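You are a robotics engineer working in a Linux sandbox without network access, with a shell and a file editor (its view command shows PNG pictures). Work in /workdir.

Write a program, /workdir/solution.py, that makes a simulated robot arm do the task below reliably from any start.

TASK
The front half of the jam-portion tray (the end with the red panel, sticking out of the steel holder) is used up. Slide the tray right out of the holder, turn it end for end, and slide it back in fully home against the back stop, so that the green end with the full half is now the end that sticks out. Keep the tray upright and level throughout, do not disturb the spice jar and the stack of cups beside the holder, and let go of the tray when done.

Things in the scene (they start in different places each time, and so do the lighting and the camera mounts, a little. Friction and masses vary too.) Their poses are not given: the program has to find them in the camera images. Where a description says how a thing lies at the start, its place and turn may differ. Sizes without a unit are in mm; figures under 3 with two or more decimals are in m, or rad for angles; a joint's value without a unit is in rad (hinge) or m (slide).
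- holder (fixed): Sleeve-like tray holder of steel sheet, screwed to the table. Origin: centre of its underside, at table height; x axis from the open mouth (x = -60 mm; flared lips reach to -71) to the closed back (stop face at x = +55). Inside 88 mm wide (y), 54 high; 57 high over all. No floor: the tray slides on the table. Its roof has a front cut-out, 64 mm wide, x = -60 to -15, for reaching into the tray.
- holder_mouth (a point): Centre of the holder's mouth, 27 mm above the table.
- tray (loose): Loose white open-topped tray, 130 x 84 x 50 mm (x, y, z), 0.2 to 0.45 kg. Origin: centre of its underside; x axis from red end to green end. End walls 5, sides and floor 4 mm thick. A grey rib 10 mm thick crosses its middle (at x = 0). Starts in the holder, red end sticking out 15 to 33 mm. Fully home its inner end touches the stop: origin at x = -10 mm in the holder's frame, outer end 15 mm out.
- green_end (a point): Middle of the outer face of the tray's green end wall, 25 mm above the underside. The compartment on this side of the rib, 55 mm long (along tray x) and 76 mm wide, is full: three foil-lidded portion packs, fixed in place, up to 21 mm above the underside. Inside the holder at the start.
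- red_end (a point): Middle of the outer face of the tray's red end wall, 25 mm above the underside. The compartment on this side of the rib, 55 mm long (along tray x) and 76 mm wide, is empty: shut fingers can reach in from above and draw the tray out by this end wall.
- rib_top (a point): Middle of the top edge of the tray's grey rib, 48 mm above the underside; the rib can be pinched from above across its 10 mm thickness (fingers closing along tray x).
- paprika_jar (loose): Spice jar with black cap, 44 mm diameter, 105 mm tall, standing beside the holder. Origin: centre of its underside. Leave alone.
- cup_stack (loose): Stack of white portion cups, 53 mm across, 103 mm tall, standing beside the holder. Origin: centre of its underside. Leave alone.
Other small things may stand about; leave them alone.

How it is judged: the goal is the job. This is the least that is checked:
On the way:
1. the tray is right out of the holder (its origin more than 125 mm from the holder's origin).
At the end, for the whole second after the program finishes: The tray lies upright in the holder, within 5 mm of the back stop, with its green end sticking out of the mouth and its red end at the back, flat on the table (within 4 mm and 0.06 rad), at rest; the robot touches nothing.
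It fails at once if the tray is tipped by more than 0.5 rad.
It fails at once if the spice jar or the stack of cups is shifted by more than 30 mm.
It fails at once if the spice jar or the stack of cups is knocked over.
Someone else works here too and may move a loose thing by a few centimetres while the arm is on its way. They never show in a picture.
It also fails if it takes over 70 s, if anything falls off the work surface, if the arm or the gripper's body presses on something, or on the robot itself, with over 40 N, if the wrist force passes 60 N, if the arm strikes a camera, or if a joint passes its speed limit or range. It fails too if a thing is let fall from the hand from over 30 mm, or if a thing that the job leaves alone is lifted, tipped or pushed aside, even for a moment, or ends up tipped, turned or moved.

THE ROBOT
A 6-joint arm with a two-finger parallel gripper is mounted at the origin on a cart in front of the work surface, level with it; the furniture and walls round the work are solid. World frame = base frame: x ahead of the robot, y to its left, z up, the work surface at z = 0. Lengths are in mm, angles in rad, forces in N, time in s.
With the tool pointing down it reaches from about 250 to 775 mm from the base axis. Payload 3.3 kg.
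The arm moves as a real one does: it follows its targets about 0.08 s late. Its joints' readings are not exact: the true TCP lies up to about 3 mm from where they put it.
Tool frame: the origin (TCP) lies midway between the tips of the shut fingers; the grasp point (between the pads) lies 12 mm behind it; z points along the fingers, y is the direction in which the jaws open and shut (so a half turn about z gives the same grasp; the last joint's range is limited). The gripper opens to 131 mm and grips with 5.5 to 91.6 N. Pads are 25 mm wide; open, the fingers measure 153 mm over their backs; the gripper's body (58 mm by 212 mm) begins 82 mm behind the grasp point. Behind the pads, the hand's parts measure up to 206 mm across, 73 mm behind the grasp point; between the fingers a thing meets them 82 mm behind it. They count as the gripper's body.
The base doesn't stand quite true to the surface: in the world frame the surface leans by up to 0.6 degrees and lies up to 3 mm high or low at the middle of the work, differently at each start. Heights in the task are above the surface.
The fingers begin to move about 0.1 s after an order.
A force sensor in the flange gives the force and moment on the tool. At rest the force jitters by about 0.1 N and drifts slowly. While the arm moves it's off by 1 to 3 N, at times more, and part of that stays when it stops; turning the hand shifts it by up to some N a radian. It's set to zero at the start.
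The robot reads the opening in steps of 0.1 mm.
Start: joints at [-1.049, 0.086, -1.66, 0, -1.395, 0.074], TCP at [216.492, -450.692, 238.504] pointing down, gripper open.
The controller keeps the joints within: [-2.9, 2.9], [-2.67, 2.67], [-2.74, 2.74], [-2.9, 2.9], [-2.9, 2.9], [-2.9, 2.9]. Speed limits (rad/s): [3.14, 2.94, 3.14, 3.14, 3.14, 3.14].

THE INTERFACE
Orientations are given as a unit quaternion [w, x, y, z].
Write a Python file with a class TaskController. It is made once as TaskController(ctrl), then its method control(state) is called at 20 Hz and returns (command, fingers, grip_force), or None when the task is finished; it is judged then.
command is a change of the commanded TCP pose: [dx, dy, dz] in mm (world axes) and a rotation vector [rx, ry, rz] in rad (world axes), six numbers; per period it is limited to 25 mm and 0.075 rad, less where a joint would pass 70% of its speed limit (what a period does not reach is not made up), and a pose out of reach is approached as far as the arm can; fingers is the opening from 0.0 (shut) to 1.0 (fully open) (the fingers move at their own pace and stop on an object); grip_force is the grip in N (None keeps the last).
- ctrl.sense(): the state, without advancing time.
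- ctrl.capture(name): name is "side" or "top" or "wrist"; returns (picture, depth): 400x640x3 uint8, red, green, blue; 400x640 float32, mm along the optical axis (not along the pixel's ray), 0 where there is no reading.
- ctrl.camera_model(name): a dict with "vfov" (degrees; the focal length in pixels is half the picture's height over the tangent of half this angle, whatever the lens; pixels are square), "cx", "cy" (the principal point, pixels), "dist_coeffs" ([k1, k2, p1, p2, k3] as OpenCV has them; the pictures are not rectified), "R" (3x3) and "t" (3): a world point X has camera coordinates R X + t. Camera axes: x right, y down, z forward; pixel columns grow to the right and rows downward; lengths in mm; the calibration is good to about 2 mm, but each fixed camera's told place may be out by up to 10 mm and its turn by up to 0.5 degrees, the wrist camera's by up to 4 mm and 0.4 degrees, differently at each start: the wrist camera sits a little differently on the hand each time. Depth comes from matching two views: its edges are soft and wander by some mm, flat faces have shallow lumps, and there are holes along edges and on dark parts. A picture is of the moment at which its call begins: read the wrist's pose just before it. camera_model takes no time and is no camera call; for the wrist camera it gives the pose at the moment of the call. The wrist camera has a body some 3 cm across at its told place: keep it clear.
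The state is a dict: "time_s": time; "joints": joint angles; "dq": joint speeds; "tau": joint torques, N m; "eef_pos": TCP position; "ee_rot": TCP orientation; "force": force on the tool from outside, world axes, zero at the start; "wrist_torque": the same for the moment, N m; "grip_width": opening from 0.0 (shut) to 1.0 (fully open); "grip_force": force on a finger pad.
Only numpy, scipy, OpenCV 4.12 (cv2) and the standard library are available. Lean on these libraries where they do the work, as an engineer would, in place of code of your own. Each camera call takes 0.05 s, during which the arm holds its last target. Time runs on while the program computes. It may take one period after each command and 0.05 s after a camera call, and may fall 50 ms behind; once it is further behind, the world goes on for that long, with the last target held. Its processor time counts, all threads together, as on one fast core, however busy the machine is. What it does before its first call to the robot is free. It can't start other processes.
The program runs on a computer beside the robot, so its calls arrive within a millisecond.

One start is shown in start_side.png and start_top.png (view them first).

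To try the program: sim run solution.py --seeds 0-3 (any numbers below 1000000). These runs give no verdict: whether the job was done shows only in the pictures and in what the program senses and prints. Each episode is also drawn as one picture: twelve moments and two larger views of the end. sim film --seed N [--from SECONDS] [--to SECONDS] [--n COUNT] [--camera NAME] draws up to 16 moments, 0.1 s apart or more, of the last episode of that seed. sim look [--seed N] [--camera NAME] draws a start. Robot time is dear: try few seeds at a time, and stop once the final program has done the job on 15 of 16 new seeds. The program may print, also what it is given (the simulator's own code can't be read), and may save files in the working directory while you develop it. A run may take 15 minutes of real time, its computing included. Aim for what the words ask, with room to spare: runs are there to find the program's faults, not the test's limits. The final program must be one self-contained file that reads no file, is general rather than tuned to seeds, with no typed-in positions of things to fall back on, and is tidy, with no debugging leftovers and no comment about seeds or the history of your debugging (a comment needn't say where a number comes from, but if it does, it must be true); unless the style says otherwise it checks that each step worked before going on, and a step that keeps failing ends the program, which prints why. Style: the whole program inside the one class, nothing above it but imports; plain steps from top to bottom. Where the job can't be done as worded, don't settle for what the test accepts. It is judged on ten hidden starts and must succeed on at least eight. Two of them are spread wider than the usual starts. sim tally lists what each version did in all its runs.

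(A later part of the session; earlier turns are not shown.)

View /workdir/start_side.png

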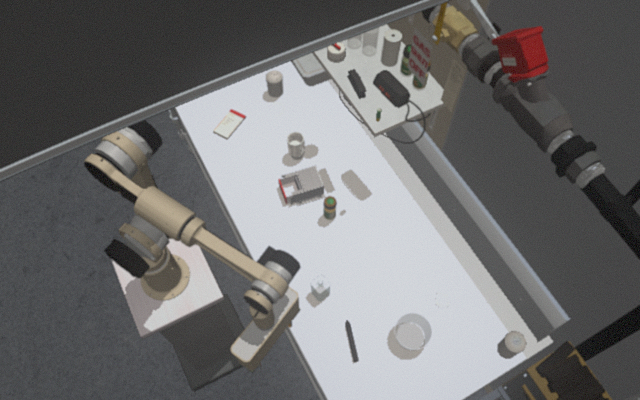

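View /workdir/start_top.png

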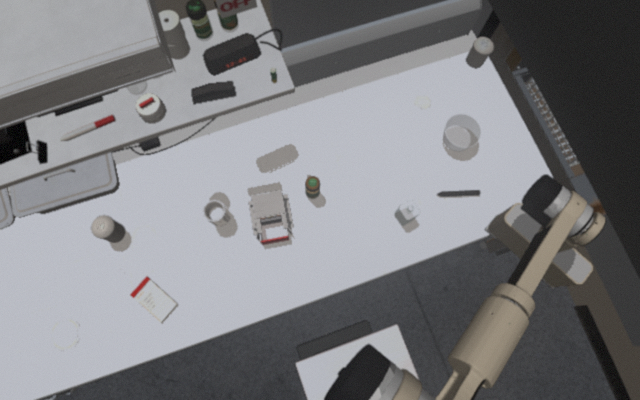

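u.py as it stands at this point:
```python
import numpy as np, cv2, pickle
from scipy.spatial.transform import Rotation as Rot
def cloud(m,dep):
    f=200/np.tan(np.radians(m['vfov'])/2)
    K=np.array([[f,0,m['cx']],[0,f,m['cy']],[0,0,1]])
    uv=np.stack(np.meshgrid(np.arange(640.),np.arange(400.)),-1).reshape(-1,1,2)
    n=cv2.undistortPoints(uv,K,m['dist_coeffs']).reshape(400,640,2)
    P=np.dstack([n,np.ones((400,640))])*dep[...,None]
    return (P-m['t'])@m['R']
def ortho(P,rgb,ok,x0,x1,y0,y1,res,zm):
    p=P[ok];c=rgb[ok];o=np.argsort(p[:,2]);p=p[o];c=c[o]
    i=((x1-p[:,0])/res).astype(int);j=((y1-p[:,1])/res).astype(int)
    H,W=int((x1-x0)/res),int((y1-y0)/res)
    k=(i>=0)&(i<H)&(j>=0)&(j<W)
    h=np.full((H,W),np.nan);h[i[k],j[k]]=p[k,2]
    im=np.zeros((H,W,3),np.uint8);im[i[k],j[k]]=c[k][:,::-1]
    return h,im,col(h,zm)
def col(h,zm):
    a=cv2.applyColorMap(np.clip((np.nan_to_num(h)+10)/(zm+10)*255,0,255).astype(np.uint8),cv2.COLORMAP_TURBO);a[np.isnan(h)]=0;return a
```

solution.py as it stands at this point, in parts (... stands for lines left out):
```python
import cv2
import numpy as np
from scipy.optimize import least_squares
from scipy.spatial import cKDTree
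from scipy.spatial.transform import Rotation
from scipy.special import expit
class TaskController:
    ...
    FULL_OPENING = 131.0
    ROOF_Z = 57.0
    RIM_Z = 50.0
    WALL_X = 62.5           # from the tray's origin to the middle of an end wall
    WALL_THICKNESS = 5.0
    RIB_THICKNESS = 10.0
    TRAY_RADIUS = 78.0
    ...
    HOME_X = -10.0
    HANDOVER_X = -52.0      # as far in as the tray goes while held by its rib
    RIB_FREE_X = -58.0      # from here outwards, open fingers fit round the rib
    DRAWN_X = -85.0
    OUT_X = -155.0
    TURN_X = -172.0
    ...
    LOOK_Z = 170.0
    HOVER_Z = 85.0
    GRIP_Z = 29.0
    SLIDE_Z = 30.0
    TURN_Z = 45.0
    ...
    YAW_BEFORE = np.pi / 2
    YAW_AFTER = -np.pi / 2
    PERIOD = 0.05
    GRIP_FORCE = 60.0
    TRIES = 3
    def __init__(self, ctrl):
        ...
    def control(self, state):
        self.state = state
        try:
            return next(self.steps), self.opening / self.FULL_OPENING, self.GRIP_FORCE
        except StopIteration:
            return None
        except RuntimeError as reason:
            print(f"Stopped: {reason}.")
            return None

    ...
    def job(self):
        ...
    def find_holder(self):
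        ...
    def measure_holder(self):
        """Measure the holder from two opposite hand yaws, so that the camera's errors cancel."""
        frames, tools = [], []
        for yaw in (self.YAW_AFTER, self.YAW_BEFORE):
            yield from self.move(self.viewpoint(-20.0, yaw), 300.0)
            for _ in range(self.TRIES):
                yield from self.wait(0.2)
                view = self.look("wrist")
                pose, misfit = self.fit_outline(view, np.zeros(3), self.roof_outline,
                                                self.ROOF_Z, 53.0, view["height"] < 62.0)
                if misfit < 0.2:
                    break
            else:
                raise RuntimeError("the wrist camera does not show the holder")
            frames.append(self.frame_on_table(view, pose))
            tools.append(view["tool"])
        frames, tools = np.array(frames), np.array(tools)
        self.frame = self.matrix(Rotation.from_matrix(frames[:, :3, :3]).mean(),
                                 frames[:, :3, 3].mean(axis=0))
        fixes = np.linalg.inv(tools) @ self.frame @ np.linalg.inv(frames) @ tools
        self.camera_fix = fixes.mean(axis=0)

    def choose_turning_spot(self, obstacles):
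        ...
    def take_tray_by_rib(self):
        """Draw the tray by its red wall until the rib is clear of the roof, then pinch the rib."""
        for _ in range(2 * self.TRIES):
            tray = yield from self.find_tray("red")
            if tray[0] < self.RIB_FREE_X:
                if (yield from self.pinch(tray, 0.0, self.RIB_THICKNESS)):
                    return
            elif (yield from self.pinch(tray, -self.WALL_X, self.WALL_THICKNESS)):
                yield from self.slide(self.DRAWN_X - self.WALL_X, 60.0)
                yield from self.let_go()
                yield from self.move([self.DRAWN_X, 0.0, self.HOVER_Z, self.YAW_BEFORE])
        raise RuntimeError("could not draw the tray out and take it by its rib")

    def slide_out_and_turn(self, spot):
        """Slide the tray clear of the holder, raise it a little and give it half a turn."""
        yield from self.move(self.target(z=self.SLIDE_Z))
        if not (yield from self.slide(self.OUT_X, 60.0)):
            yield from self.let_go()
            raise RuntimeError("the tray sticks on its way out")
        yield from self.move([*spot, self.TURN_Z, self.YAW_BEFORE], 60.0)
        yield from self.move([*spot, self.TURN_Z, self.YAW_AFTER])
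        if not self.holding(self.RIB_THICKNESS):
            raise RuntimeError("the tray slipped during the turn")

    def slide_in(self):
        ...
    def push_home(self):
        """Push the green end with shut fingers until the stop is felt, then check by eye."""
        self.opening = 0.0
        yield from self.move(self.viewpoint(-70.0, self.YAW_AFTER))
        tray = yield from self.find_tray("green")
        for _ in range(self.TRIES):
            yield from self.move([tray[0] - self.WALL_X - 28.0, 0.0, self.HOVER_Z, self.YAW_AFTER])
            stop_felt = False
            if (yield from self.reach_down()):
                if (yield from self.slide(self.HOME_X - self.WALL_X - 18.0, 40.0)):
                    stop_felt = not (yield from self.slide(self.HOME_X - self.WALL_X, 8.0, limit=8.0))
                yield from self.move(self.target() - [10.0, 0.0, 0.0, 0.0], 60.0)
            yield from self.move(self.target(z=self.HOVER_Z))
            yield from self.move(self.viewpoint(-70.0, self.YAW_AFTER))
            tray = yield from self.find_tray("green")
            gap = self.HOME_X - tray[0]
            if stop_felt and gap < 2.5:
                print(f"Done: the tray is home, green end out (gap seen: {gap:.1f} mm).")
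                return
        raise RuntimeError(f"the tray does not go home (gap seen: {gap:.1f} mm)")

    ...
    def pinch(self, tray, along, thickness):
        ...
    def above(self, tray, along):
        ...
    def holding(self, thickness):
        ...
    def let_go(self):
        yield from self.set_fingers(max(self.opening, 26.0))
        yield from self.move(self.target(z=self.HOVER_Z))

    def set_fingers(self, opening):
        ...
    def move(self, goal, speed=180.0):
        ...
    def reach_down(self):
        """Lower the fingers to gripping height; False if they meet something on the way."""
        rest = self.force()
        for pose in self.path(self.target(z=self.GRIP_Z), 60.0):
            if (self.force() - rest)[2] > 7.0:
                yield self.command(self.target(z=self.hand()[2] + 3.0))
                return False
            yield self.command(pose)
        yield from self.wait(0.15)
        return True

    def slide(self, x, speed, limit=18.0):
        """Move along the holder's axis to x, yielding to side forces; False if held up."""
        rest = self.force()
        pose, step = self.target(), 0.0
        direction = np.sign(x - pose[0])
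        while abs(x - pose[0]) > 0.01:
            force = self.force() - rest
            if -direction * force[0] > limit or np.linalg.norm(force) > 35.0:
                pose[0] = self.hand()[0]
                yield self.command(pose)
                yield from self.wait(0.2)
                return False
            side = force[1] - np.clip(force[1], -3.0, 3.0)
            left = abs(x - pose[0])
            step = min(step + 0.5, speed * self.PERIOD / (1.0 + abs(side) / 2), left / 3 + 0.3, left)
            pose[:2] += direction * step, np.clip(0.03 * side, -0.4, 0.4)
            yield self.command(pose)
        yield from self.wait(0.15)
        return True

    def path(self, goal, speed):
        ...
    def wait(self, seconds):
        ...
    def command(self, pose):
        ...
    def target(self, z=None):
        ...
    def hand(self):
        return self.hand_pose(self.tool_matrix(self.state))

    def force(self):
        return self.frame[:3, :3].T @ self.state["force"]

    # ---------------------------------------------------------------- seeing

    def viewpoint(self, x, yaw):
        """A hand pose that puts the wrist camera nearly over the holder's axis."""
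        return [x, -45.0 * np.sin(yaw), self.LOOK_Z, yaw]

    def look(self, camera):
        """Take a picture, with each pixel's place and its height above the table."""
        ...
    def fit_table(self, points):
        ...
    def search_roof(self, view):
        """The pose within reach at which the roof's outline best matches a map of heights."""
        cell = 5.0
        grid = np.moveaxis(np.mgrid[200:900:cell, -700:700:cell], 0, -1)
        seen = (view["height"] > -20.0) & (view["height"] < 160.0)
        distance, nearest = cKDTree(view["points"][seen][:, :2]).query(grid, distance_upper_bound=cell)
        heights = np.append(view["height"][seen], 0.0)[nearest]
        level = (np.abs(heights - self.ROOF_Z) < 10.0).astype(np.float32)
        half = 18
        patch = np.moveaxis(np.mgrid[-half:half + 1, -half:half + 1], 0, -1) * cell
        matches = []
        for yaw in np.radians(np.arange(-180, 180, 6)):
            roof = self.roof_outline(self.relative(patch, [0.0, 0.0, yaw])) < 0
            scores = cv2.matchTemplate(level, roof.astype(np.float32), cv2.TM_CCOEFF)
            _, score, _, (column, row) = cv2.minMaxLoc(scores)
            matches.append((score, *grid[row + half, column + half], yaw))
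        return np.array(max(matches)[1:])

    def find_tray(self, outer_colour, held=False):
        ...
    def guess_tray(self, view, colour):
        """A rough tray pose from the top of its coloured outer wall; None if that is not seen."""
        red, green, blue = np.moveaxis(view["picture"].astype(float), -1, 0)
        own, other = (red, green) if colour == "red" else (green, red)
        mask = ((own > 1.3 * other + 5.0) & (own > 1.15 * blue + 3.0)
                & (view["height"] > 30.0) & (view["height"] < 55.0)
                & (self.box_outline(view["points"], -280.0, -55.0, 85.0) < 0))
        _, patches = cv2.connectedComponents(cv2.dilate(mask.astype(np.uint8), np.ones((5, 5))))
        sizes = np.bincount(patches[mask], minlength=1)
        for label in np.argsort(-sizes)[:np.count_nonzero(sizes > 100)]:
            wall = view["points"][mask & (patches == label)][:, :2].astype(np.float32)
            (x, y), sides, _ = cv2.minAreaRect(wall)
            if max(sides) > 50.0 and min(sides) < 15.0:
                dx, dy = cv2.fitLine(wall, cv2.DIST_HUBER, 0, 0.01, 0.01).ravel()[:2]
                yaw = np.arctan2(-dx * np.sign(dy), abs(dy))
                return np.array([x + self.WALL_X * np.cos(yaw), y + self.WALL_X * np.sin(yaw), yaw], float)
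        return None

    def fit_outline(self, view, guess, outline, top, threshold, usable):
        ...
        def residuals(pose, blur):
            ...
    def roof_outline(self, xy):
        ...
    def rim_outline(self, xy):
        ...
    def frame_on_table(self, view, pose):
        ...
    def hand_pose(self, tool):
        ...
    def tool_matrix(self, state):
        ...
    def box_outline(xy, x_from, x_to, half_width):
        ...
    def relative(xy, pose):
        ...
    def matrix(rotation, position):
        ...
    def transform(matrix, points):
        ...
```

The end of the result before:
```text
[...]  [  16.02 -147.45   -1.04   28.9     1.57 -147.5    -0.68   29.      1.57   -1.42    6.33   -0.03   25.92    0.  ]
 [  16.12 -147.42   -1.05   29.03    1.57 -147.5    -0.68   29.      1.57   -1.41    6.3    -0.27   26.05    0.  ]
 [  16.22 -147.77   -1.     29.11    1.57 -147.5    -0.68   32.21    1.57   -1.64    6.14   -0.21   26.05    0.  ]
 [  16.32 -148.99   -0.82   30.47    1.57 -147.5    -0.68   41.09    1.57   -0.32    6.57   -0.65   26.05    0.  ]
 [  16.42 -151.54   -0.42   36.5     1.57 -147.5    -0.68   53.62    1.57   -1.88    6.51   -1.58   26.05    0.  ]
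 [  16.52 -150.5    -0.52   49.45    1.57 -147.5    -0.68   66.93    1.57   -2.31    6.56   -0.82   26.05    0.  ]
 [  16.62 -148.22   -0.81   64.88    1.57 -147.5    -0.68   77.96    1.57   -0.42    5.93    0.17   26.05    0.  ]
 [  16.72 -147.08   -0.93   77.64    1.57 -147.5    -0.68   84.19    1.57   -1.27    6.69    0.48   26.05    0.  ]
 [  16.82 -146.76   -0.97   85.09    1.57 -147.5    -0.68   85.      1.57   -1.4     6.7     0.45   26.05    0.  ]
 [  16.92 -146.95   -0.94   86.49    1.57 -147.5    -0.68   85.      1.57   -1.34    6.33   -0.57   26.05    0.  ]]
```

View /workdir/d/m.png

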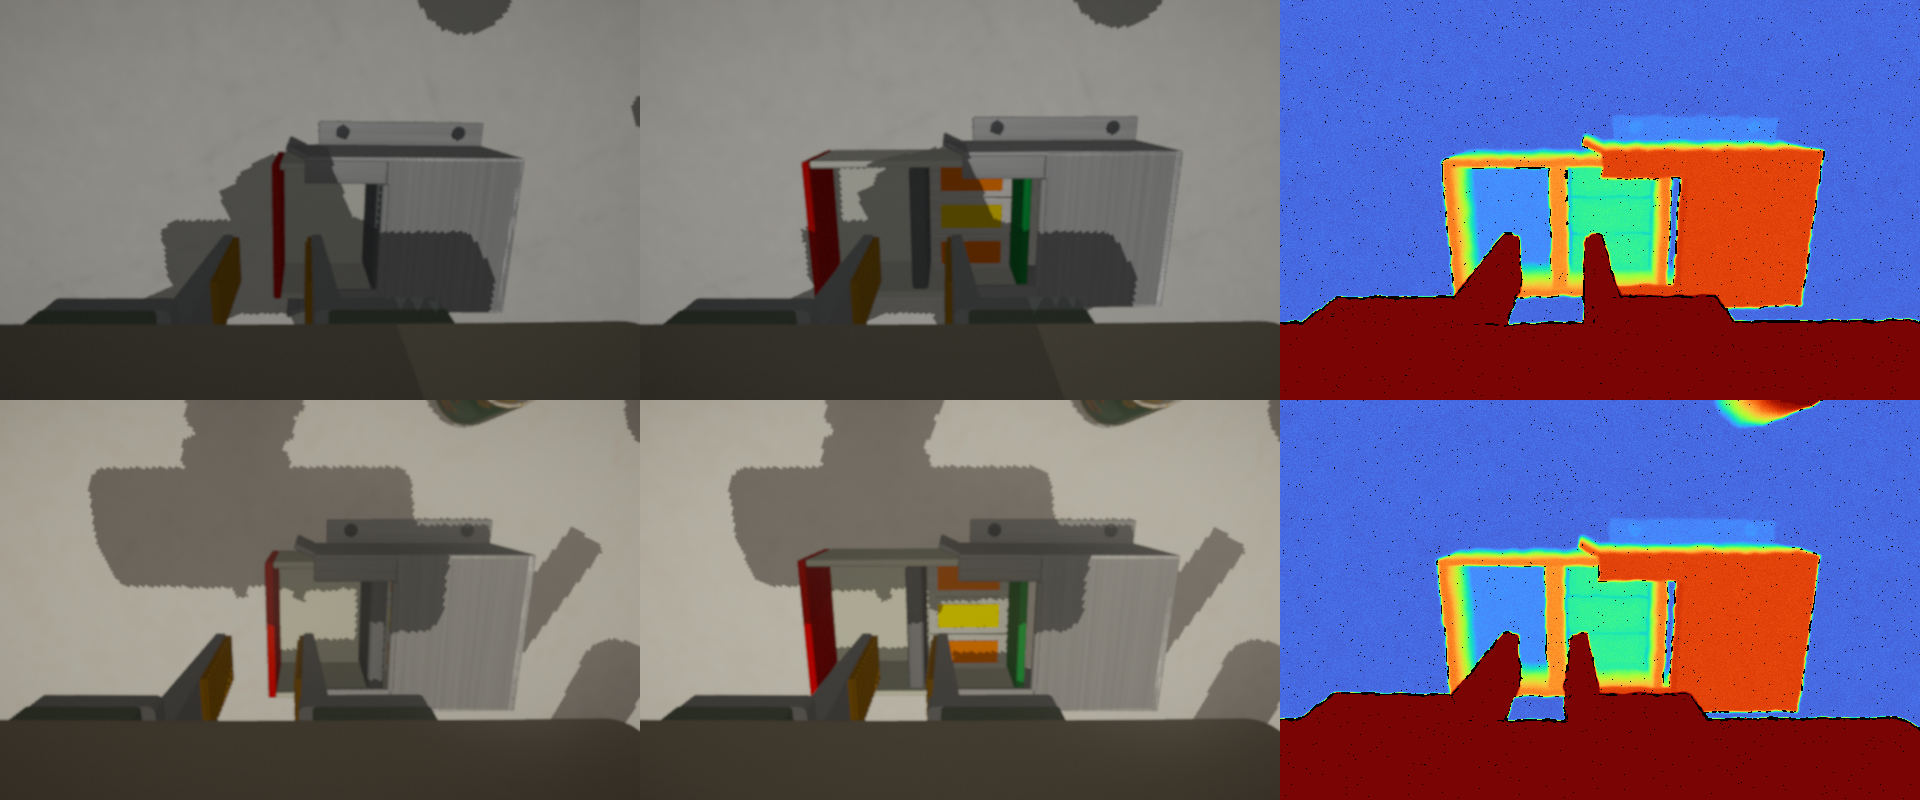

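```bash
cd /workdir; cat > t.py <<'E'
from u import *
from solution import TaskController as C
s=C.__new__(C);r=[]
for n in ('610_-108','650_150'):
    V,T=pickle.load(open(f'd/r_{n}.pkl','rb'));view=V[-1]
    R,G,B=np.moveaxis(view['picture'].astype(float),-1,0);h=view['height'];P=view['points']
    m=(R>1.3*G+5)&(R>1.15*B+3)&(h>30)&(h<55)&(s.box_outline(P,-280,-55,85)<0)
    _,L=cv2.connectedComponents(cv2.dilate(m.astype(np.uint8),np.ones((5,5))))
    for l in range(1,_):
        k=m&(L==l)
        if k.sum()>50: print(k.sum(),cv2.minAreaRect(P[k][:,:2]))
    for x in(-146,-21):
        k=(abs(P[...,0]-x)<1.5)&(abs(P[...,1])<28)&(h>44)&(h<53);print(np.percentile(view['picture'][k],[10,50,90],axis=0).tolist())
    print('pad',view['picture'][270,228])
E
python3 t.py
```

```text
Traceback (most recent call last):
  File "/workdir/t.py", line 11, in <module>
    if k.sum()>50: print(k.sum(),cv2.minAreaRect(P[k][:,:2]))
                                 ~~~~~~~~~~~~~~~^^^^^^^^^^^^
cv2.error: OpenCV(4.12.0) /io/opencv/modules/imgproc/src/convhull.cpp:143: error: (-215:Assertion failed) total >= 0 && (depth == CV_32F || depth == CV_32S) in function 'convexHull'
```

```bash
cd /workdir; sed -i 's/cv2.minAreaRect(P\[k\]\[:,:2\])/cv2.minAreaRect(np.array(P[k][:,:2].tolist(),np.float32))/' t.py; python3 t.py
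```

```text
2241 ((-143.03024291992188, -4.792076110839844), (90.66650390625, 24.354089736938477), 89.63772583007812)
[[68.0, 2.0, 0.0], [124.0, 5.0, 1.0], [134.0, 9.0, 6.0]]
[[1.0, 47.0, 15.0], [4.0, 89.0, 32.0], [7.0, 97.0, 37.0]]
pad [57 39  3]
2363 ((-147.8898162841797, -1.7854194641113281), (16.722440719604492, 86.2996597290039), 3.7655370235443115)
[[104.0, 1.0, 0.0], [168.0, 8.0, 0.0], [174.0, 17.600000000000023, 9.0]]
[[33.0, 73.0, 34.0], [38.0, 110.0, 44.0], [40.0, 122.0, 49.0]]
pad [74 49  8]
```

```bash
cd /workdir; python3 - <<'E'
s=open('solution.py').read()
def rep(a,b):
    global s
    assert s.count(a)==1,a
    s=s.replace(a,b)
rep('''        own, other = (red, green) if colour == "red" else (green, red)
        mask = ((own > 1.3 * other + 5.0) & (own > 1.15 * blue + 3.0)
                & (view["height"] > 30.0) & (view["height"] < 55.0)
''','''        if colour == "red":
            coloured = red > 2.2 * np.maximum(green, blue) + 8.0
        else:
            coloured = green > 1.3 * np.maximum(red, blue) + 5.0
        mask = (coloured & (view["height"] > 36.0) & (view["height"] < 55.0)
''')
a=s.index("            (x, y), sides, _ =");b=s.index("        return None\n\n    def fit_outline")
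s=s[:a]+'''            dx, dy, x, y = cv2.fitLine(wall, cv2.DIST_HUBER, 0, 0.01, 0.01).ravel()
            yaw = np.arctan2(-dx * np.sign(dy), abs(dy))
            across, along = self.relative(wall, [x, y, yaw]).T
            ends = np.percentile(along, [2, 98])
            if np.ptp(ends) > 35.0 and np.median(np.abs(across)) < 4.0:
                offset = self.relative(np.array([self.WALL_X, ends.mean()]), [0.0, 0.0, -yaw])
                return np.r_[offset + [x, y], yaw]
'''+s[b:]
rep('''yielding to side forces; False''','''yielding to cross forces; False''')
rep('''            side = force[1] - np.clip(force[1], -3.0, 3.0)
''','''            cross = force[1:] - np.clip(force[1:], [-3.0, -6.0], 3.0)
''')
rep('''abs(side) / 2)''','''abs(cross[0]) / 2)''')
rep('''            pose[:2] += direction * step, np.clip(0.03 * side, -0.4, 0.4)
''','''            pose[0] += direction * step
            pose[1:3] += np.clip(0.025 * cross, -0.4, 0.4)
''')
rep('''                yield from self.slide(self.DRAWN_X - self.WALL_X, 60.0)
''','''                yield from self.move(self.target(z=self.SLIDE_Z))
                yield from self.slide(self.DRAWN_X - self.WALL_X, 50.0)
''')
rep('''26.0))
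        yield from self.move(self.target(z=self.HOVER_Z))''','''26.0))
        yield from self.move(self.target(z=self.HOVER_Z), 80.0)''')
rep('''60.0)
            yield from self.move(self.target(z=self.HOVER_Z))''','''60.0)
            yield from self.move(self.target(z=self.HOVER_Z), 120.0)''')
rep("distance, nearest = cKD","_, nearest = cKD")
open('solution.py','w').write(s)
E
cat solution.py tail.py > dbg.py; sim run dbg.py --seeds 0-1
```

```text
seed 0: ran (48.68 s, 0.17 s of it while the program computed)
  peaks (forces smoothed over 0.04 s; joint_speed as a share of its limit): {'wrist_N': 12.49, 'joint_speed': 0.42}
  printed:
    0.0 roof_outline [ 610.547 -107.271   -0.453] mis 0.16 hand [ 216.41 -450.48  238.09   -1.12] 
    3.7 roof_outline [-0.981  1.223  0.014] mis 0.05 hand [-20.    44.67 170.38  -1.57] 
    8.1 roof_outline [ 1.407 -4.27   0.004] mis 0.05 hand [-19.9  -45.12 170.43   1.57] 
    spot [-172.    0.]
    8.3 rim_outline [-10.975   0.464   0.004] mis 0.20 hand [-20.61 -42.78 173.9    1.56] [48.5, 58.3, 57.8]
    9.8 rim_outline [-12.429  -0.503  -0.003] mis 0.29 hand [-73.15   0.33  86.22   1.57] [50.5, 58.7, 57.6]
    15.1  slide -147.5 True [-147.2    -0.43   30.61    1.57] [-0.2 -0.3 -5.5] [2.9 1.1 2.2] [ 4.8 60. ]
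    18.4 rim_outline [-85.498   0.214  -0.005] mis 0.24 hand [-84.19  -0.19  85.45   1.57] [50.1, 48.7, 50.6]
    19.0 rim_outline [-85.544   0.218  -0.   ] mis 0.21 hand [-85.1   -0.57  85.31   1.57] [50.2, 48.7, 50.5]
    24.1  slide -155.0 True [-154.72    0.22   30.59    1.57] [-1.  -1.2 -6.2] [2.8 1.2 1.8] [ 9.7 60. ]
    30.4 rim_outline [-154.337   -0.027    0.003] mis 0.30 hand [-155.     -0.24   30.21   -1.57] [51.7, 50.0, 51.6]
    34.1  slide -52.66467648184431 True [-52.47  -0.24  30.25  -1.57] [-1.  -0.6 -1.1] [0.9 0.9 0.5] [ 9.7 60. ]
    37.7 rim_outline [-52.343   0.435   0.003] mis 0.28 hand [-69.75  45.1  170.69  -1.57] [50.1, 48.6, 57.7]
    42.7  slide -90.5 True [-90.26  -0.04  29.38  -1.57] [-1.5 -0.7 -1.6] [1.2 0.5 0.7] [0.5 0.5]
    44.2  slide -72.5 False [-81.97  -0.08  29.41  -1.57] [-8.5 -0.5 -1.6] [0.6 2.8 7. ] [0.5 5.1]
    47.3 rim_outline [-7.811 -1.242 -0.003] mis 0.20 hand [-69.68  44.98 170.76  -1.57] [50.0, 57.6, 57.7]
    Done: the tray is home, green end out (gap seen: -2.2 mm).
    holder 610_-108 -0.44 fix [ 2.4 -2.   0.1]
seed 1: ran (49.57 s, 0.07 s of it while the program computed)
  peaks (forces smoothed over 0.04 s; joint_speed as a share of its limit): {'wrist_N': 12.68, 'joint_speed': 0.42}
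  printed:
    0.0 roof_outline [646.807 164.68    0.396] mis 0.20 hand [ 216.41 -450.48  238.07   -1.12] 
    4.7 roof_outline [  0.277 -12.454   0.006] mis 0.05 hand [-20.12  44.68 170.41  -1.57] 
    9.1 roof_outline [ -3.882 -17.232  -0.009] mis 0.05 hand [-19.99 -45.19 170.46   1.57] 
    spot [-172.    0.]
    9.2 rim_outline [-19.534   0.497   0.005] mis 0.17 hand [-18.46 -30.61 160.95   1.57] [47.7, 48.9, 57.6]
    10.7 rim_outline [-21.461  -0.92   -0.005] mis 0.17 hand [-82.25   0.06  85.06   1.57] [50.5, 48.7, 57.7]
    15.9  slide -147.5 True [-147.43   -0.98   30.63    1.57] [-0.3 -1.  -6.3] [3.  1.  2.4] [ 4.8 60. ]
    19.2 rim_outline [-85.335  -0.181  -0.002] mis 0.21 hand [-84.33  -0.59  85.74   1.57] [50.2, 48.6, 50.8]
    19.7 rim_outline [-85.355  -0.329  -0.005] mis 0.23 hand [-85.49  -0.15  84.79   1.57] [50.2, 48.5, 50.7]
    25.0  slide -155.0 True [-154.82   -0.74   30.61    1.57] [-0.  -6.9 -6. ] [3.7 0.4 2.7] [ 9.7 60. ]
    31.3 rim_outline [-154.656   -0.267    0.001] mis 0.31 hand [-155.18   -0.22   30.19   -1.57] [51.5, 49.6, 51.3]
    35.0  slide -52.528378869227595 True [-52.53   0.03  30.22  -1.57] [-0.7 -0.6 -0.7] [1.  0.8 0.8] [ 9.7 60. ]
    38.6 rim_outline [-52.343   0.816   0.01 ] mis 0.25 hand [-69.89  44.83 170.8   -1.57] [50.1, 48.8, 57.6]
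    43.6  slide -90.5 True [-90.4   -0.28  29.4   -1.57] [-1.5 -0.9 -2.1] [1.  0.7 0.5] [0.5 0.5]
    45.1  slide -72.5 False [-82.5   -0.09  29.43  -1.57] [-9.1 -0.2 -0.8] [0.6 1.  8.9] [0.5 4.5]
    48.2 rim_outline [-8.325  1.24   0.001] mis 0.26 hand [-69.8   45.   170.62  -1.57] [50.0, 57.6, 57.8]
    Done: the tray is home, green end out (gap seen: -1.7 mm).
    holder 650_150 0.39 fix [1.9 1.9 0.1]
seed 0 drawn, picture: /workdir/pics/film_8_0.png
seed 1 drawn, picture: /workdir/pics/film_8_1.png
2 run
```

View /workdir/pics/film_8_0.png

```bash
cd /workdir; cat > t.py <<'E'
from u import *
from solution import TaskController as C
s=C.__new__(C);r=[]
for n in ('610_-108','650_150'):
    V,T=pickle.load(open(f'd/r_{n}.pkl','rb'))
    for v in V[3:]:
        print(s.fit_outline(v,np.zeros(3),s.roof_outline,57,53,v['height']<62),s.guess_tray(v,'red'),s.guess_tray(v,'green'))
    r.append(np.hstack([v['picture'][...,::-1] for v in V[-3:]]))
cv2.imwrite('d/m.png',np.vstack(r))
E
python3 t.py
```

View /workdir/d/m.png

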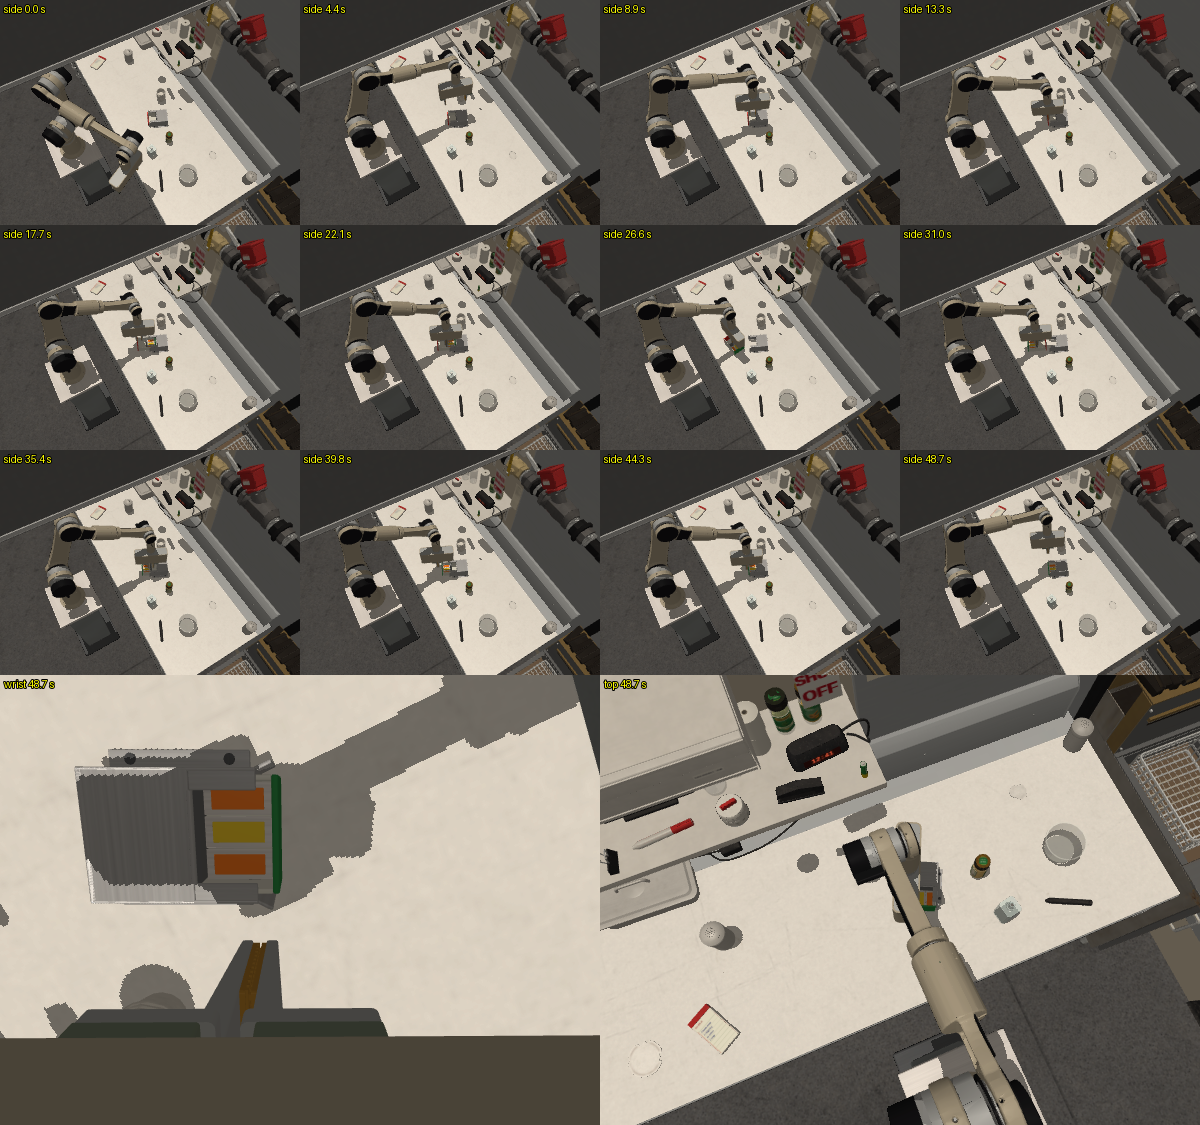

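```text
(array([-0.31275706,  0.06845457, -0.00216311]), np.float64(0.05160427807486631)) [-1.02681376e+01  1.88055659e-01 -4.37732134e-03] None
(array([-0.60144292, -0.62532237, -0.00452941]), np.float64(0.029891304347826088)) [-1.15171589e+01  8.90314007e-01 -4.42938035e-04] None
(array([-0.28498313, -0.76876302, -0.00308743]), np.float64(0.025269171610635025)) [-8.36274720e+01  2.76750401e-01  1.64671335e-03] None
(array([-0.34442462, -0.84243859, -0.00506431]), np.float64(0.027210884353741496)) [-8.34090676e+01  1.66608663e+00 -1.62200129e-04] None
(array([ 3.93400694, -5.01238019, -0.05784627]), np.float64(0.19924098671726756)) [-3.15473836e+01 -1.27489763e+01  1.33038322e-02] [-1.52488101e+02 -1.43326880e+01 -2.61953641e-02]
(array([ 0.30767713, -0.00675618, -0.00103933]), np.float64(0.055613850996852045)) None [-5.14191116e+01  3.86941968e-01  4.21579275e-03]
(array([ 0.05328228, -0.18913879, -0.00213296]), np.float64(0.055541000785957556)) None [-8.29197953 -1.48074565 -0.00945003]
(array([-0.37766123, -0.25936176, -0.00866512]), np.float64(0.052191537876868505)) [-1.86069199e+01  2.16174732e-01  9.87978373e-03] None
(array([-0.63518984, -0.82456266, -0.00212557]), np.float64(0.021888127349104575)) [-2.03561397e+01 -3.23884602e-01  5.05264197e-03] None
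(array([-0.66123144, -0.76060433, -0.00166933]), np.float64(0.02395855816965249)) [-8.33019591e+01  5.90727097e-01  5.79305133e-03] None
(array([-0.66244334, -0.80950666, -0.00341144]), np.float64(0.024782608695652172)) [-8.32932312e+01  4.84439513e+00  1.29755298e-02] None
(array([ 4.68831339, -8.63319567, -0.11758927]), np.float64(0.24069478908188585)) [-3.19118438e+01 -1.28966052e+01  1.15819732e-02] [-1.53320695e+02 -1.15390795e+01 -2.70330478e-02]
(array([-0.07124022, -0.30734487,  0.00071536]), np.float64(0.05386849749141801)) None [-5.20545832e+01  6.09112659e-01  2.12724600e-03]
(array([-0.68456612, -0.18763867,  0.00320635]), np.float64(0.05576012624934245)) None [-8.54914851e+00  9.94644650e-01  9.43974650e-04]
```

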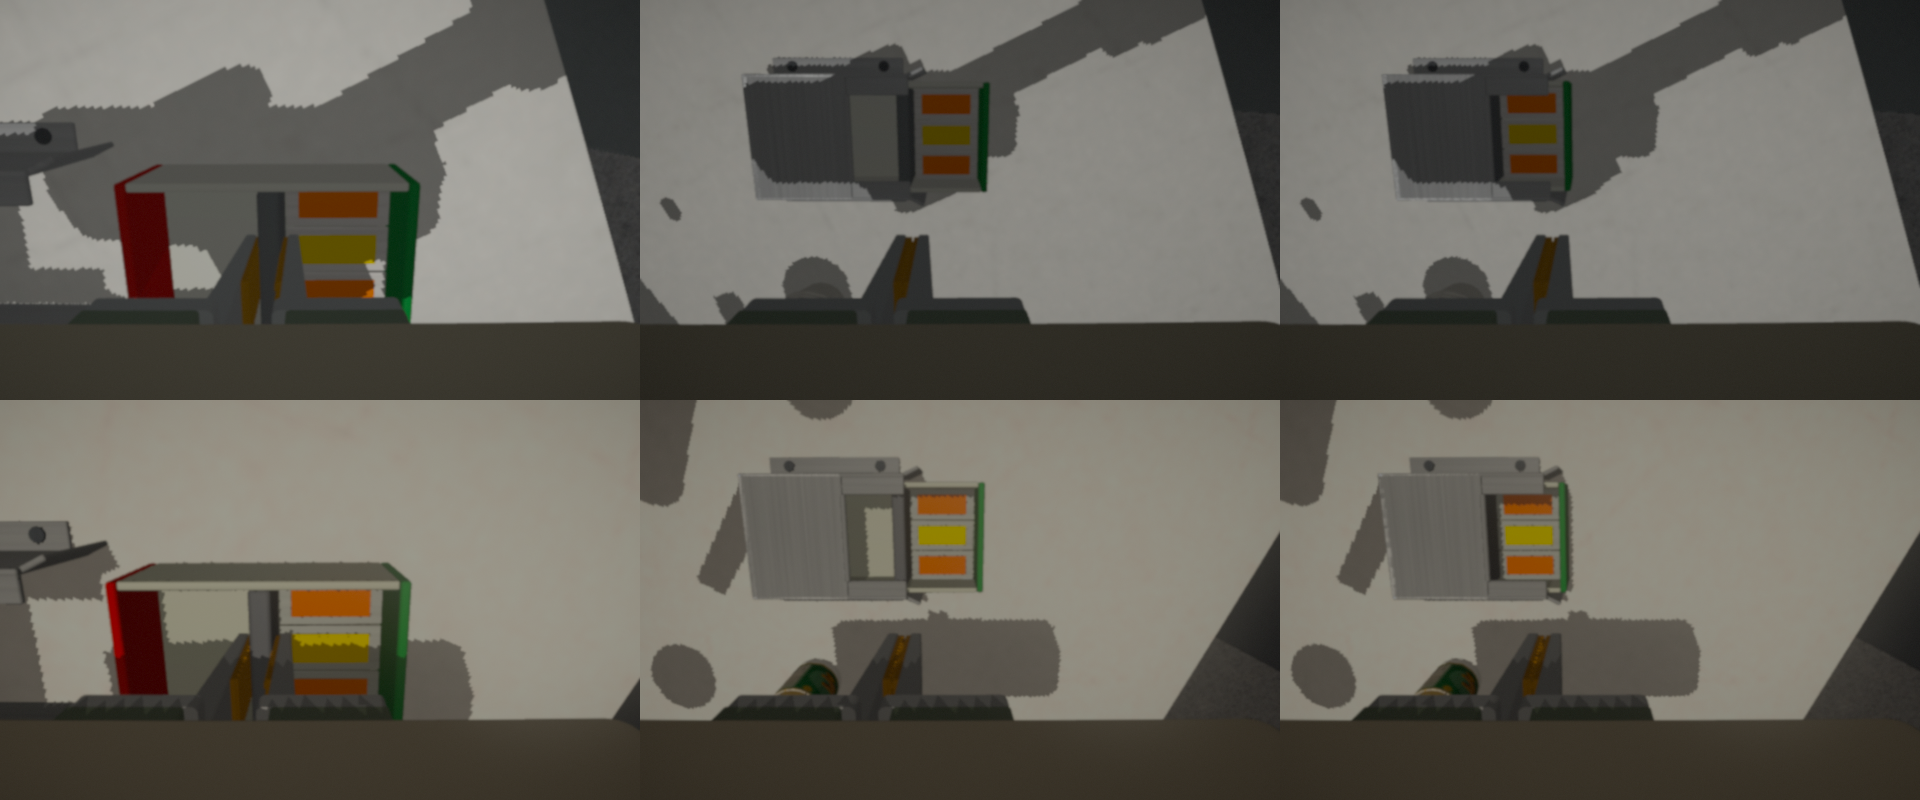

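```bash
cd /workdir; python3 - <<'E'
s=open('solution.py').read()
def rep(a,b):
    global s
    assert s.count(a)==1,a
    s=s.replace(a,b)
a=s.index("        self.opening = 0.0\n        yield from self.move(self.viewpoint(-70");b=s.index("            stop_felt = False")
s=s[:a]+'''        self.opening = 0.0
        behind = self.WALL_X + 28.0
        yield from self.move([self.HANDOVER_X - behind, 0.0, self.HOVER_Z, self.YAW_AFTER])
        tray = yield from self.find_tray("green")
        for _ in range(self.TRIES):
            yield from self.move([tray[0] - behind, 0.0, self.HOVER_Z, self.YAW_AFTER])
'''+s[b:]
rep("self.viewpoint(-20.0, yaw)","self.viewpoint(yaw)")
rep("self.viewpoint(-70.0, self.YAW_AFTER)","self.viewpoint(self.YAW_AFTER)")
rep("def viewpoint(self, x, yaw)","def viewpoint(self, yaw)")
rep("nearly over the holder's axis","nearly over the holder's mouth")
rep("return [x, -45.0","return [-65.0, -45.0")
rep("gap < 2.5","gap < 1.5")
rep("self.target(z=self.GRIP_Z), 60.0","self.target(z=self.GRIP_Z), 70.0")
open('solution.py','w').write(s)
E
cat solution.py tail.py > dbg.py; sim run dbg.py --seeds 2-6
```

```text
seed 2: ran (47.27 s, 0.27 s of it while the program computed)
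  peaks (forces smoothed over 0.04 s; joint_speed as a share of its limit): {'wrist_N': 11.39, 'joint_speed': 0.42}
  printed:
    0.0 roof_outline [642.915 -23.784  -0.382] mis 0.18 hand [ 216.43 -450.47  238.08   -1.12] 
    4.0 roof_outline [-11.278  -3.751  -0.001] mis 0.06 hand [-65.19  44.96 170.28  -1.57] 
    8.4 roof_outline [ -7.388 -10.656  -0.005] mis 0.05 hand [-64.85 -45.29 170.46   1.57] 
    spot [-172.    0.]
    8.6 rim_outline [-15.076   0.755   0.01 ] mis 0.31 hand [-56.31 -38.2  173.23   1.57] [49.7, 58.3, 57.7]
    10.0 rim_outline [-15.645  -0.72   -0.004] mis 0.18 hand [-77.69   0.05  85.02   1.58] [50.4, 57.2, 57.8]
    15.1  slide -147.5 True [-147.25   -0.58   30.61    1.57] [-0.6 -0.2 -6.1] [2.7 1.7 1.6] [ 4.8 60. ]
    18.4 rim_outline [-85.211   0.015  -0.008] mis 0.22 hand [-84.2   -0.18  85.43   1.57] [50.0, 48.7, 50.7]
    18.9 rim_outline [-85.2     0.155  -0.007] mis 0.20 hand [-84.92  -0.66  84.99   1.56] [50.0, 48.7, 50.9]
    23.9  slide -155.0 True [-154.8     0.17   30.59    1.56] [-0.  -1.  -5.3] [2.6 1.1 1.8] [ 9.7 60. ]
    30.1 rim_outline [-154.693   -0.131    0.   ] mis 0.35 hand [-154.98   -0.31   30.22   -1.57] [51.7, 50.1, 51.7]
    33.9  slide -52.29164899531159 True [-52.11  -0.08  30.25  -1.57] [-1.7 -1.2 -0.8] [0.9 0.8 1.1] [ 9.7 60. ]
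    37.4 rim_outline [-53.31   -1.408   0.001] mis 0.24 hand [-142.07   -0.51   86.18   -1.57] [49.2, 49.0, 57.0]
    41.1  slide -90.5 True [-90.32  -0.04  29.38  -1.57] [-2.2 -0.3 -1.8] [0.1 1.2 0.5] [0.5 0.6]
    42.7  slide -72.5 False [-82.02  -0.51  29.41  -1.57] [-8.1 -0.6 -1. ] [0.6 0.2 7.5] [0.5 4.8]
    45.8 rim_outline [-7.943 -1.834 -0.015] mis 0.20 hand [-64.62  45.01 170.86  -1.57] [50.1, 57.9, 57.7]
    Done: the tray is home, green end out (gap seen: -2.1 mm).
    holder 631_-26 -0.39 fix [ 3.3 -1.3 -0. ]
seed 3: ran (47.53 s, 0.28 s of it while the program computed)
  peaks (forces smoothed over 0.04 s; joint_speed as a share of its limit): {'wrist_N': 14.31, 'joint_speed': 0.42}
  printed:
    0.0 roof_outline [663.755 -56.583   0.069] mis 0.20 hand [ 216.42 -450.48  238.07   -1.12] 
    3.8 roof_outline [-1.702  4.669 -0.007] mis 0.05 hand [-65.07  44.81 170.33  -1.57] 
    8.2 roof_outline [-0.387  2.967 -0.008] mis 0.05 hand [-64.94 -45.3  170.5    1.57] 
    spot [-172.    0.]
    8.3 rim_outline [-24.719   0.685  -0.007] mis 0.18 hand [-62.87 -47.86 173.94   1.58] [50.2, 49.0, 57.9]
    9.8 rim_outline [-25.556   0.322   0.004] mis 0.14 hand [-87.15   1.24  85.61   1.56] [50.3, 49.1, 57.9]
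    14.7  slide -147.5 True [-147.34   -0.07   30.61    1.57] [-0.  -1.1 -6. ] [3.1 1.9 2. ] [ 4.8 60. ]
    18.0 rim_outline [-85.57    1.534   0.005] mis 0.21 hand [-84.21  -0.72  85.79   1.57] [50.1, 48.8, 50.6]
    18.5 rim_outline [-85.591   1.457   0.005] mis 0.18 hand [-85.66   1.47  85.15   1.58] [50.3, 48.9, 50.7]
    24.1  slide -155.0 True [-154.85   -0.82   30.54    1.58] [ -0.  -13.3  -6.4] [3.7 1.8 2.1] [ 9.7 60. ]
    30.4 rim_outline [-154.323   -0.183   -0.   ] mis 0.31 hand [-155.12   -0.23   30.2    -1.57] [51.5, 50.0, 51.1]
    34.2  slide -52.7990226888937 True [-52.73   0.    30.24  -1.57] [-0.6 -0.7 -1.2] [0.9 1.3 0.6] [ 9.7 60. ]
    37.7 rim_outline [-53.102  -0.749   0.003] mis 0.21 hand [-142.22   -0.25   86.36   -1.57] [48.5, 49.0, 57.0]
    41.5  slide -90.5 True [-90.31  -0.12  29.39  -1.57] [-1.9 -0.5 -1.8] [0.  1.  0.1] [0.5 0.5]
    43.0  slide -72.5 False [-82.52  -0.05  29.44  -1.57] [-8.3 -0.5 -1. ] [0.1 0.4 7.5] [0.5 4.6]
    46.1 rim_outline [-7.708  0.663 -0.001] mis 0.25 hand [-64.73  44.98 170.63  -1.57] [50.1, 57.8, 58.1]
    Done: the tray is home, green end out (gap seen: -2.3 mm).
    holder 662_-52 0.06 fix [ 0.4 -1.   0.1]
seed 4: ran (47.1 s, 0.2 s of it while the program computed)
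  peaks (forces smoothed over 0.04 s; joint_speed as a share of its limit): {'wrist_N': 12.81, 'joint_speed': 0.42}
  printed:
    0.0 roof_outline [645.074 -27.258  -0.356] mis 0.17 hand [ 216.42 -450.48  238.07   -1.12] 
    4.0 roof_outline [ 7.917  0.486 -0.027] mis 0.05 hand [-65.02  44.7  170.37  -1.57] 
    8.4 roof_outline [ 9.122  0.078 -0.031] mis 0.04 hand [-64.92 -45.1  170.44   1.57] 
    spot [-172.    0.]
    8.6 rim_outline [-15.702   0.234  -0.003] mis 0.17 hand [-72.08 -46.96 166.69   1.6 ] [50.1, 57.2, 57.9]
    9.9 rim_outline [-15.855  -0.099  -0.002] mis 0.13 hand [-78.33   0.35  84.93   1.57] [50.5, 56.0, 57.9]
    15.0  slide -147.5 True [-147.29   -0.07   30.62    1.57] [-0.6 -1.3 -4.6] [2.  3.1 2.4] [ 4.8 60. ]
    18.3 rim_outline [-85.257   0.838   0.001] mis 0.20 hand [-84.41   0.41  85.51   1.57] [50.1, 48.8, 50.6]
    18.9 rim_outline [-85.306   1.002  -0.   ] mis 0.18 hand [-84.47   0.18  85.41   1.57] [50.1, 48.9, 50.8]
    23.8  slide -155.0 True [-154.76    0.97   30.61    1.57] [-0.5 -0.5 -5.4] [2.9 1.7 1.9] [ 9.7 60. ]
    30.1 rim_outline [-154.605   -0.049    0.004] mis 0.32 hand [-154.96   -0.33   30.22   -1.57] [51.9, 50.1, 51.5]
    33.8  slide -52.354538055917004 True [-52.14  -0.23  30.25  -1.58] [-0.8 -1.4 -0.7] [0.8 0.5 1.3] [ 9.7 60. ]
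    37.3 rim_outline [-53.211  -0.458   0.003] mis 0.19 hand [-141.99   -0.59   86.26   -1.57] [48.2, 49.0, 57.2]
    41.1  slide -90.5 True [-90.3   -0.    29.4   -1.57] [-1.2 -0.6 -1.4] [0.2 1.1 0.7] [0.5 0.4]
    42.6  slide -72.5 False [-82.45  -0.16  29.42  -1.57] [-9.5 -0.7 -1.2] [0.8 2.8 6.6] [0.5 5.4]
    45.7 rim_outline [-7.953 -0.752 -0.003] mis 0.18 hand [-64.56  44.97 170.9   -1.57] [50.0, 57.7, 58.0]
    Done: the tray is home, green end out (gap seen: -2.0 mm).
    holder 653_-29 -0.38 fix [-0.3 -0.7  0.1]
seed 5: ran (47.11 s, 0.36 s of it while the program computed)
  peaks (forces smoothed over 0.04 s; joint_speed as a share of its limit): {'wrist_N': 11.97, 'joint_speed': 0.42}
  printed:
    0.0 roof_outline [611.079  27.409  -0.177] mis 0.19 hand [ 216.41 -450.48  238.08   -1.12] 
    4.1 roof_outline [ 0.096 -4.346 -0.029] mis 0.05 hand [-65.1   44.71 170.31  -1.57] 
    8.5 roof_outline [ 4.322  0.156 -0.033] mis 0.04 hand [-64.78 -45.13 170.48   1.57] 
    spot [-172.    0.]
    8.6 rim_outline [-25.646  -0.048  -0.012] mis 0.16 hand [-65.91 -44.35 169.78   1.6 ] [49.7, 49.0, 58.0]
    10.0 rim_outline [-26.361   0.033  -0.001] mis 0.16 hand [-88.28   0.62  85.04   1.56] [50.5, 48.9, 57.9]
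    14.9  slide -147.5 True [-147.32    0.01   30.6     1.57] [-0.4 -0.9 -5.6] [2.1 0.5 0.4] [ 4.8 60. ]
    18.2 rim_outline [-85.477   1.004  -0.001] mis 0.20 hand [-84.2   -0.3   85.47   1.57] [50.2, 48.7, 50.7]
    18.8 rim_outline [-85.517   1.081  -0.004] mis 0.22 hand [-85.03  -0.27  85.12   1.57] [50.3, 48.8, 50.6]
    23.8  slide -155.0 True [-154.74    1.02   30.55    1.57] [-0.6 -1.4 -6.5] [2.4 0.7 0.1] [ 9.7 60. ]
    30.1 rim_outline [-154.366   -0.003   -0.003] mis 0.31 hand [-155.04   -0.3    30.21   -1.57] [51.9, 50.1, 51.6]
    33.8  slide -52.66979272907841 True [-52.5   -0.31  30.26  -1.57] [-0.5 -0.8 -1.3] [1.  0.8 0.9] [ 9.7 60. ]
    37.4 rim_outline [-53.342  -0.635   0.008] mis 0.17 hand [-142.14   -0.49   86.2    -1.57] [49.1, 48.9, 57.0]
    41.1  slide -90.5 True [-90.3   -0.08  29.39  -1.57] [-1.5 -0.9 -1.1] [0.1 0.9 1.1] [0.5 0.4]
    42.6  slide -72.5 False [-82.69  -0.36  29.41  -1.57] [-8.2 -0.3 -1.4] [0.3 1.1 7.1] [0.5 4.7]
    45.7 rim_outline [-8.32  -1.502 -0.001] mis 0.22 hand [-64.69  44.99 170.8   -1.57] [50.4, 57.9, 57.9]
    Done: the tray is home, green end out (gap seen: -1.7 mm).
    holder 612_24 -0.21 fix [-2.3 -1.9 -0. ]
seed 6: ran (47.38 s, 0.18 s of it while the program computed)
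  peaks (forces smoothed over 0.04 s; joint_speed as a share of its limit): {'wrist_N': 12.86, 'joint_speed': 0.42}
  printed:
    0.0 roof_outline [591.28   36.13   -0.099] mis 0.13 hand [ 216.4  -450.47  238.08   -1.12] 
    4.0 roof_outline [-2.449  1.656 -0.023] mis 0.06 hand [-64.55  44.9  170.33  -1.57] 
    8.4 roof_outline [ 1.24  -0.431 -0.033] mis 0.05 hand [-64.94 -45.1  170.46   1.57] 
    spot [-172.    0.]
    8.5 rim_outline [-8.85   1.203  0.016] mis 0.18 hand [-63.9  -46.14 173.69   1.6 ] [49.8, 57.7, 57.7]
    10.0 rim_outline [-8.739 -0.292  0.003] mis 0.20 hand [-71.45   0.09  85.01   1.59] [50.2, 57.7, 57.7]
    15.2  slide -147.5 True [-147.29   -0.59   30.61    1.57] [-0.4 -0.3 -5.8] [2.4 1.3 0.6] [ 4.7 60. ]
    18.5 rim_outline [-85.442   0.876   0.004] mis 0.21 hand [-84.32  -0.08  85.41   1.57] [50.3, 48.8, 50.6]
    19.1 rim_outline [-85.438   0.746   0.001] mis 0.23 hand [-85.01  -0.3   85.37   1.57] [50.3, 48.8, 50.6]
    24.0  slide -155.0 True [-154.71    0.61   30.57    1.57] [-0.3  0.  -6.9] [2.1 2.1 0.1] [ 9.7 60. ]
    30.3 rim_outline [-154.526   -0.072    0.002] mis 0.31 hand [-155.07   -0.26   30.19   -1.57] [51.6, 50.0, 51.5]
    34.0  slide -52.54434340634643 True [-52.41  -0.16  30.25  -1.57] [-0.7 -1.3 -1.1] [1.3 0.3 0.8] [ 9.7 60. ]
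    37.5 rim_outline [-53.503  -0.873   0.002] mis 0.25 hand [-142.18   -0.53   86.17   -1.57] [48.3, 48.9, 56.9]
    41.3  slide -90.5 True [-90.33  -0.07  29.37  -1.57] [-1.2 -0.6 -1.7] [0.9 0.4 1.3] [0.5 0.6]
    42.9  slide -72.5 False [-81.74  -0.21  29.41  -1.57] [-8.7 -0.6 -1.6] [0.3 2.5 7.7] [0.5 5.2]
    46.0 rim_outline [-7.514 -0.519  0.011] mis 0.26 hand [-64.73  45.01 170.76  -1.57] [50.1, 57.8, 57.8]
    Done: the tray is home, green end out (gap seen: -2.5 mm).
    holder 590_36 -0.13 fix [ 0.3 -2.1  0.1]
seed 2 drawn, picture: /workdir/pics/film_13_2.png
seed 3 drawn, picture: /workdir/pics/film_13_3.png
seed 4 drawn, picture: /workdir/pics/film_13_4.png
seed 5 drawn, picture: /workdir/pics/film_13_5.png
seed 6 drawn, picture: /workdir/pics/film_13_6.png
5 run
```

```bash
cd /workdir; cat solution.py tail.py > inj.py; cat >> inj.py <<'E'
    n=0
    def find_tray(s,c,held=False):
        p=yield from super().find_tray(c,held); s.n+=1
        if s.n<=2: p=p+[-20,0,0]      # a finger comes down on the wall
        if held: p=p+[0,4.5,0.02]
        return p
E
sim run inj.py --seeds 7-8
```

```text
seed 7: stopped at 12.26 s: the force at the wrist passed 60 N (12.26 s, 0.11 s of it while the program computed)
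  peaks (forces smoothed over 0.04 s; joint_speed as a share of its limit): {'wrist_N': 62.05, 'joint_speed': 0.41}
  printed:
    0.0 roof_outline [528.995 222.424  -0.224] mis 0.20 hand [ 216.4  -450.48  238.07   -1.12] 
    4.8 roof_outline [ 2.548 -0.107 -0.029] mis 0.04 hand [-64.88  44.8  170.38  -1.57] 
    9.2 roof_outline [ 1.957 -3.557 -0.038] mis 0.04 hand [-64.84 -45.27 170.48   1.57] 
    spot [-172.    0.]
    9.4 rim_outline [-21.664  -0.528  -0.002] mis 0.13 hand [-67.21 -45.56 178.3    1.6 ] [49.8, 49.1, 58.0]
    10.9 rim_outline [-22.108  -1.281  -0.004] mis 0.12 hand [-104.33   -0.51   85.08    1.57] [50.4, 49.1, 58.1]
seed 8: ran (48.4 s, 0.2 s of it while the program computed)
  peaks (forces smoothed over 0.04 s; joint_speed as a share of its limit): {'wrist_N': 21.69, 'joint_speed': 0.42}
  printed:
    0.0 roof_outline [545.231 140.554   0.238] mis 0.15 hand [ 216.41 -450.47  238.06   -1.12] 
    4.3 roof_outline [-1.368  4.162  0.009] mis 0.06 hand [-65.08  44.66 170.38  -1.57] 
    8.7 roof_outline [-0.222  0.844 -0.   ] mis 0.06 hand [-63.96 -45.11 170.44   1.57] 
    spot [-172.    0.]
    8.8 rim_outline [-10.18   1.39   0.01] mis 0.26 hand [-63.43 -46.74 173.09   1.57] [48.9, 58.0, 57.9]
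    10.3 rim_outline [-12.309  -2.32   -0.028] mis 0.17 hand [-92.8    0.7   85.27   1.58] [50.2, 58.8, 57.8]
    10.8 rim_outline [-12.006  -2.059  -0.022] mis 0.26 hand [-95.18   0.22  84.64   1.54] [50.3, 58.7, 57.9]
    11.6 rim_outline [-11.238  -0.3     0.001] mis 0.22 hand [-73.61  -0.95  85.     1.55] [50.3, 58.2, 57.8]
    16.8  slide -147.5 True [-147.39   -0.47   30.61    1.57] [ 0.  -1.6 -5.2] [2.4 0.8 0.2] [ 4.8 60. ]
    20.1 rim_outline [-85.576   0.288  -0.004] mis 0.19 hand [-84.42  -0.09  85.34   1.57] [50.0, 48.7, 50.8]
    20.6 rim_outline [-85.576   0.123  -0.005] mis 0.21 hand [-85.45  -0.25  85.51   1.57] [50.2, 48.7, 50.8]
    25.5  slide -155.0 True [-154.81   -0.01   30.62    1.57] [-0.9 -0.1 -4.7] [1.1 1.4 0.2] [ 9.7 60. ]
    31.8 rim_outline [-154.469   -0.355   -0.002] mis 0.32 hand [-155.19   -0.21   30.21   -1.57] [51.7, 49.9, 51.6]
    34.4  slide -52.72532708014381 False [-121.81   -2.63   30.8    -1.59] [-18.4  -1.3  -0.6] [ 0.5 13.9  7.3] [ 9.7 60. ]
    35.6  slide -155.0 True [-154.91   -1.11   31.49   -1.59] [-0.4 -2.6 -0.7] [2.5 0.  0.6] [ 9.7 60. ]
    36.1 rim_outline [-153.722   -0.212   -0.002] mis 0.36 hand [-154.25   -0.16   31.44   -1.57] [52.8, 51.2, 52.6]
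    38.5  slide -52.524872349330394 False [-122.14   -2.86   30.62   -1.59] [-18.8  -0.7  -0.6] [ 0.6 10.8 23.1] [ 9.7 60. ]
    40.2  slide -155.0 True [-155.05   -3.58   31.41   -1.59] [-0.1 -4.7  0. ] [3.1 1.1 1.2] [ 9.7 60. ]
    40.9 rim_outline [-153.889   -0.172   -0.003] mis 0.36 hand [-154.38   -0.03   31.39   -1.57] [52.7, 51.2, 52.5]
    43.5  slide -52.49404046544083 False [-121.79   -2.61   30.98   -1.59] [-18.2  -1.   -0.2] [ 0.7 13.7 21.1] [ 9.7 60. ]
    44.8  slide -155.0 True [-154.93   -1.16   31.65   -1.59] [ 0.  -2.  -0.3] [3.5 0.  1.3] [ 9.7 60. ]
    Stopped: the tray jams on its way in.
    holder 543_142 0.24 fix [1.1 0.2 0.1]
seed 7 drawn, picture: /workdir/pics/film_15_7.png
seed 8 drawn, picture: /workdir/pics/film_15_8.png
2 run
```

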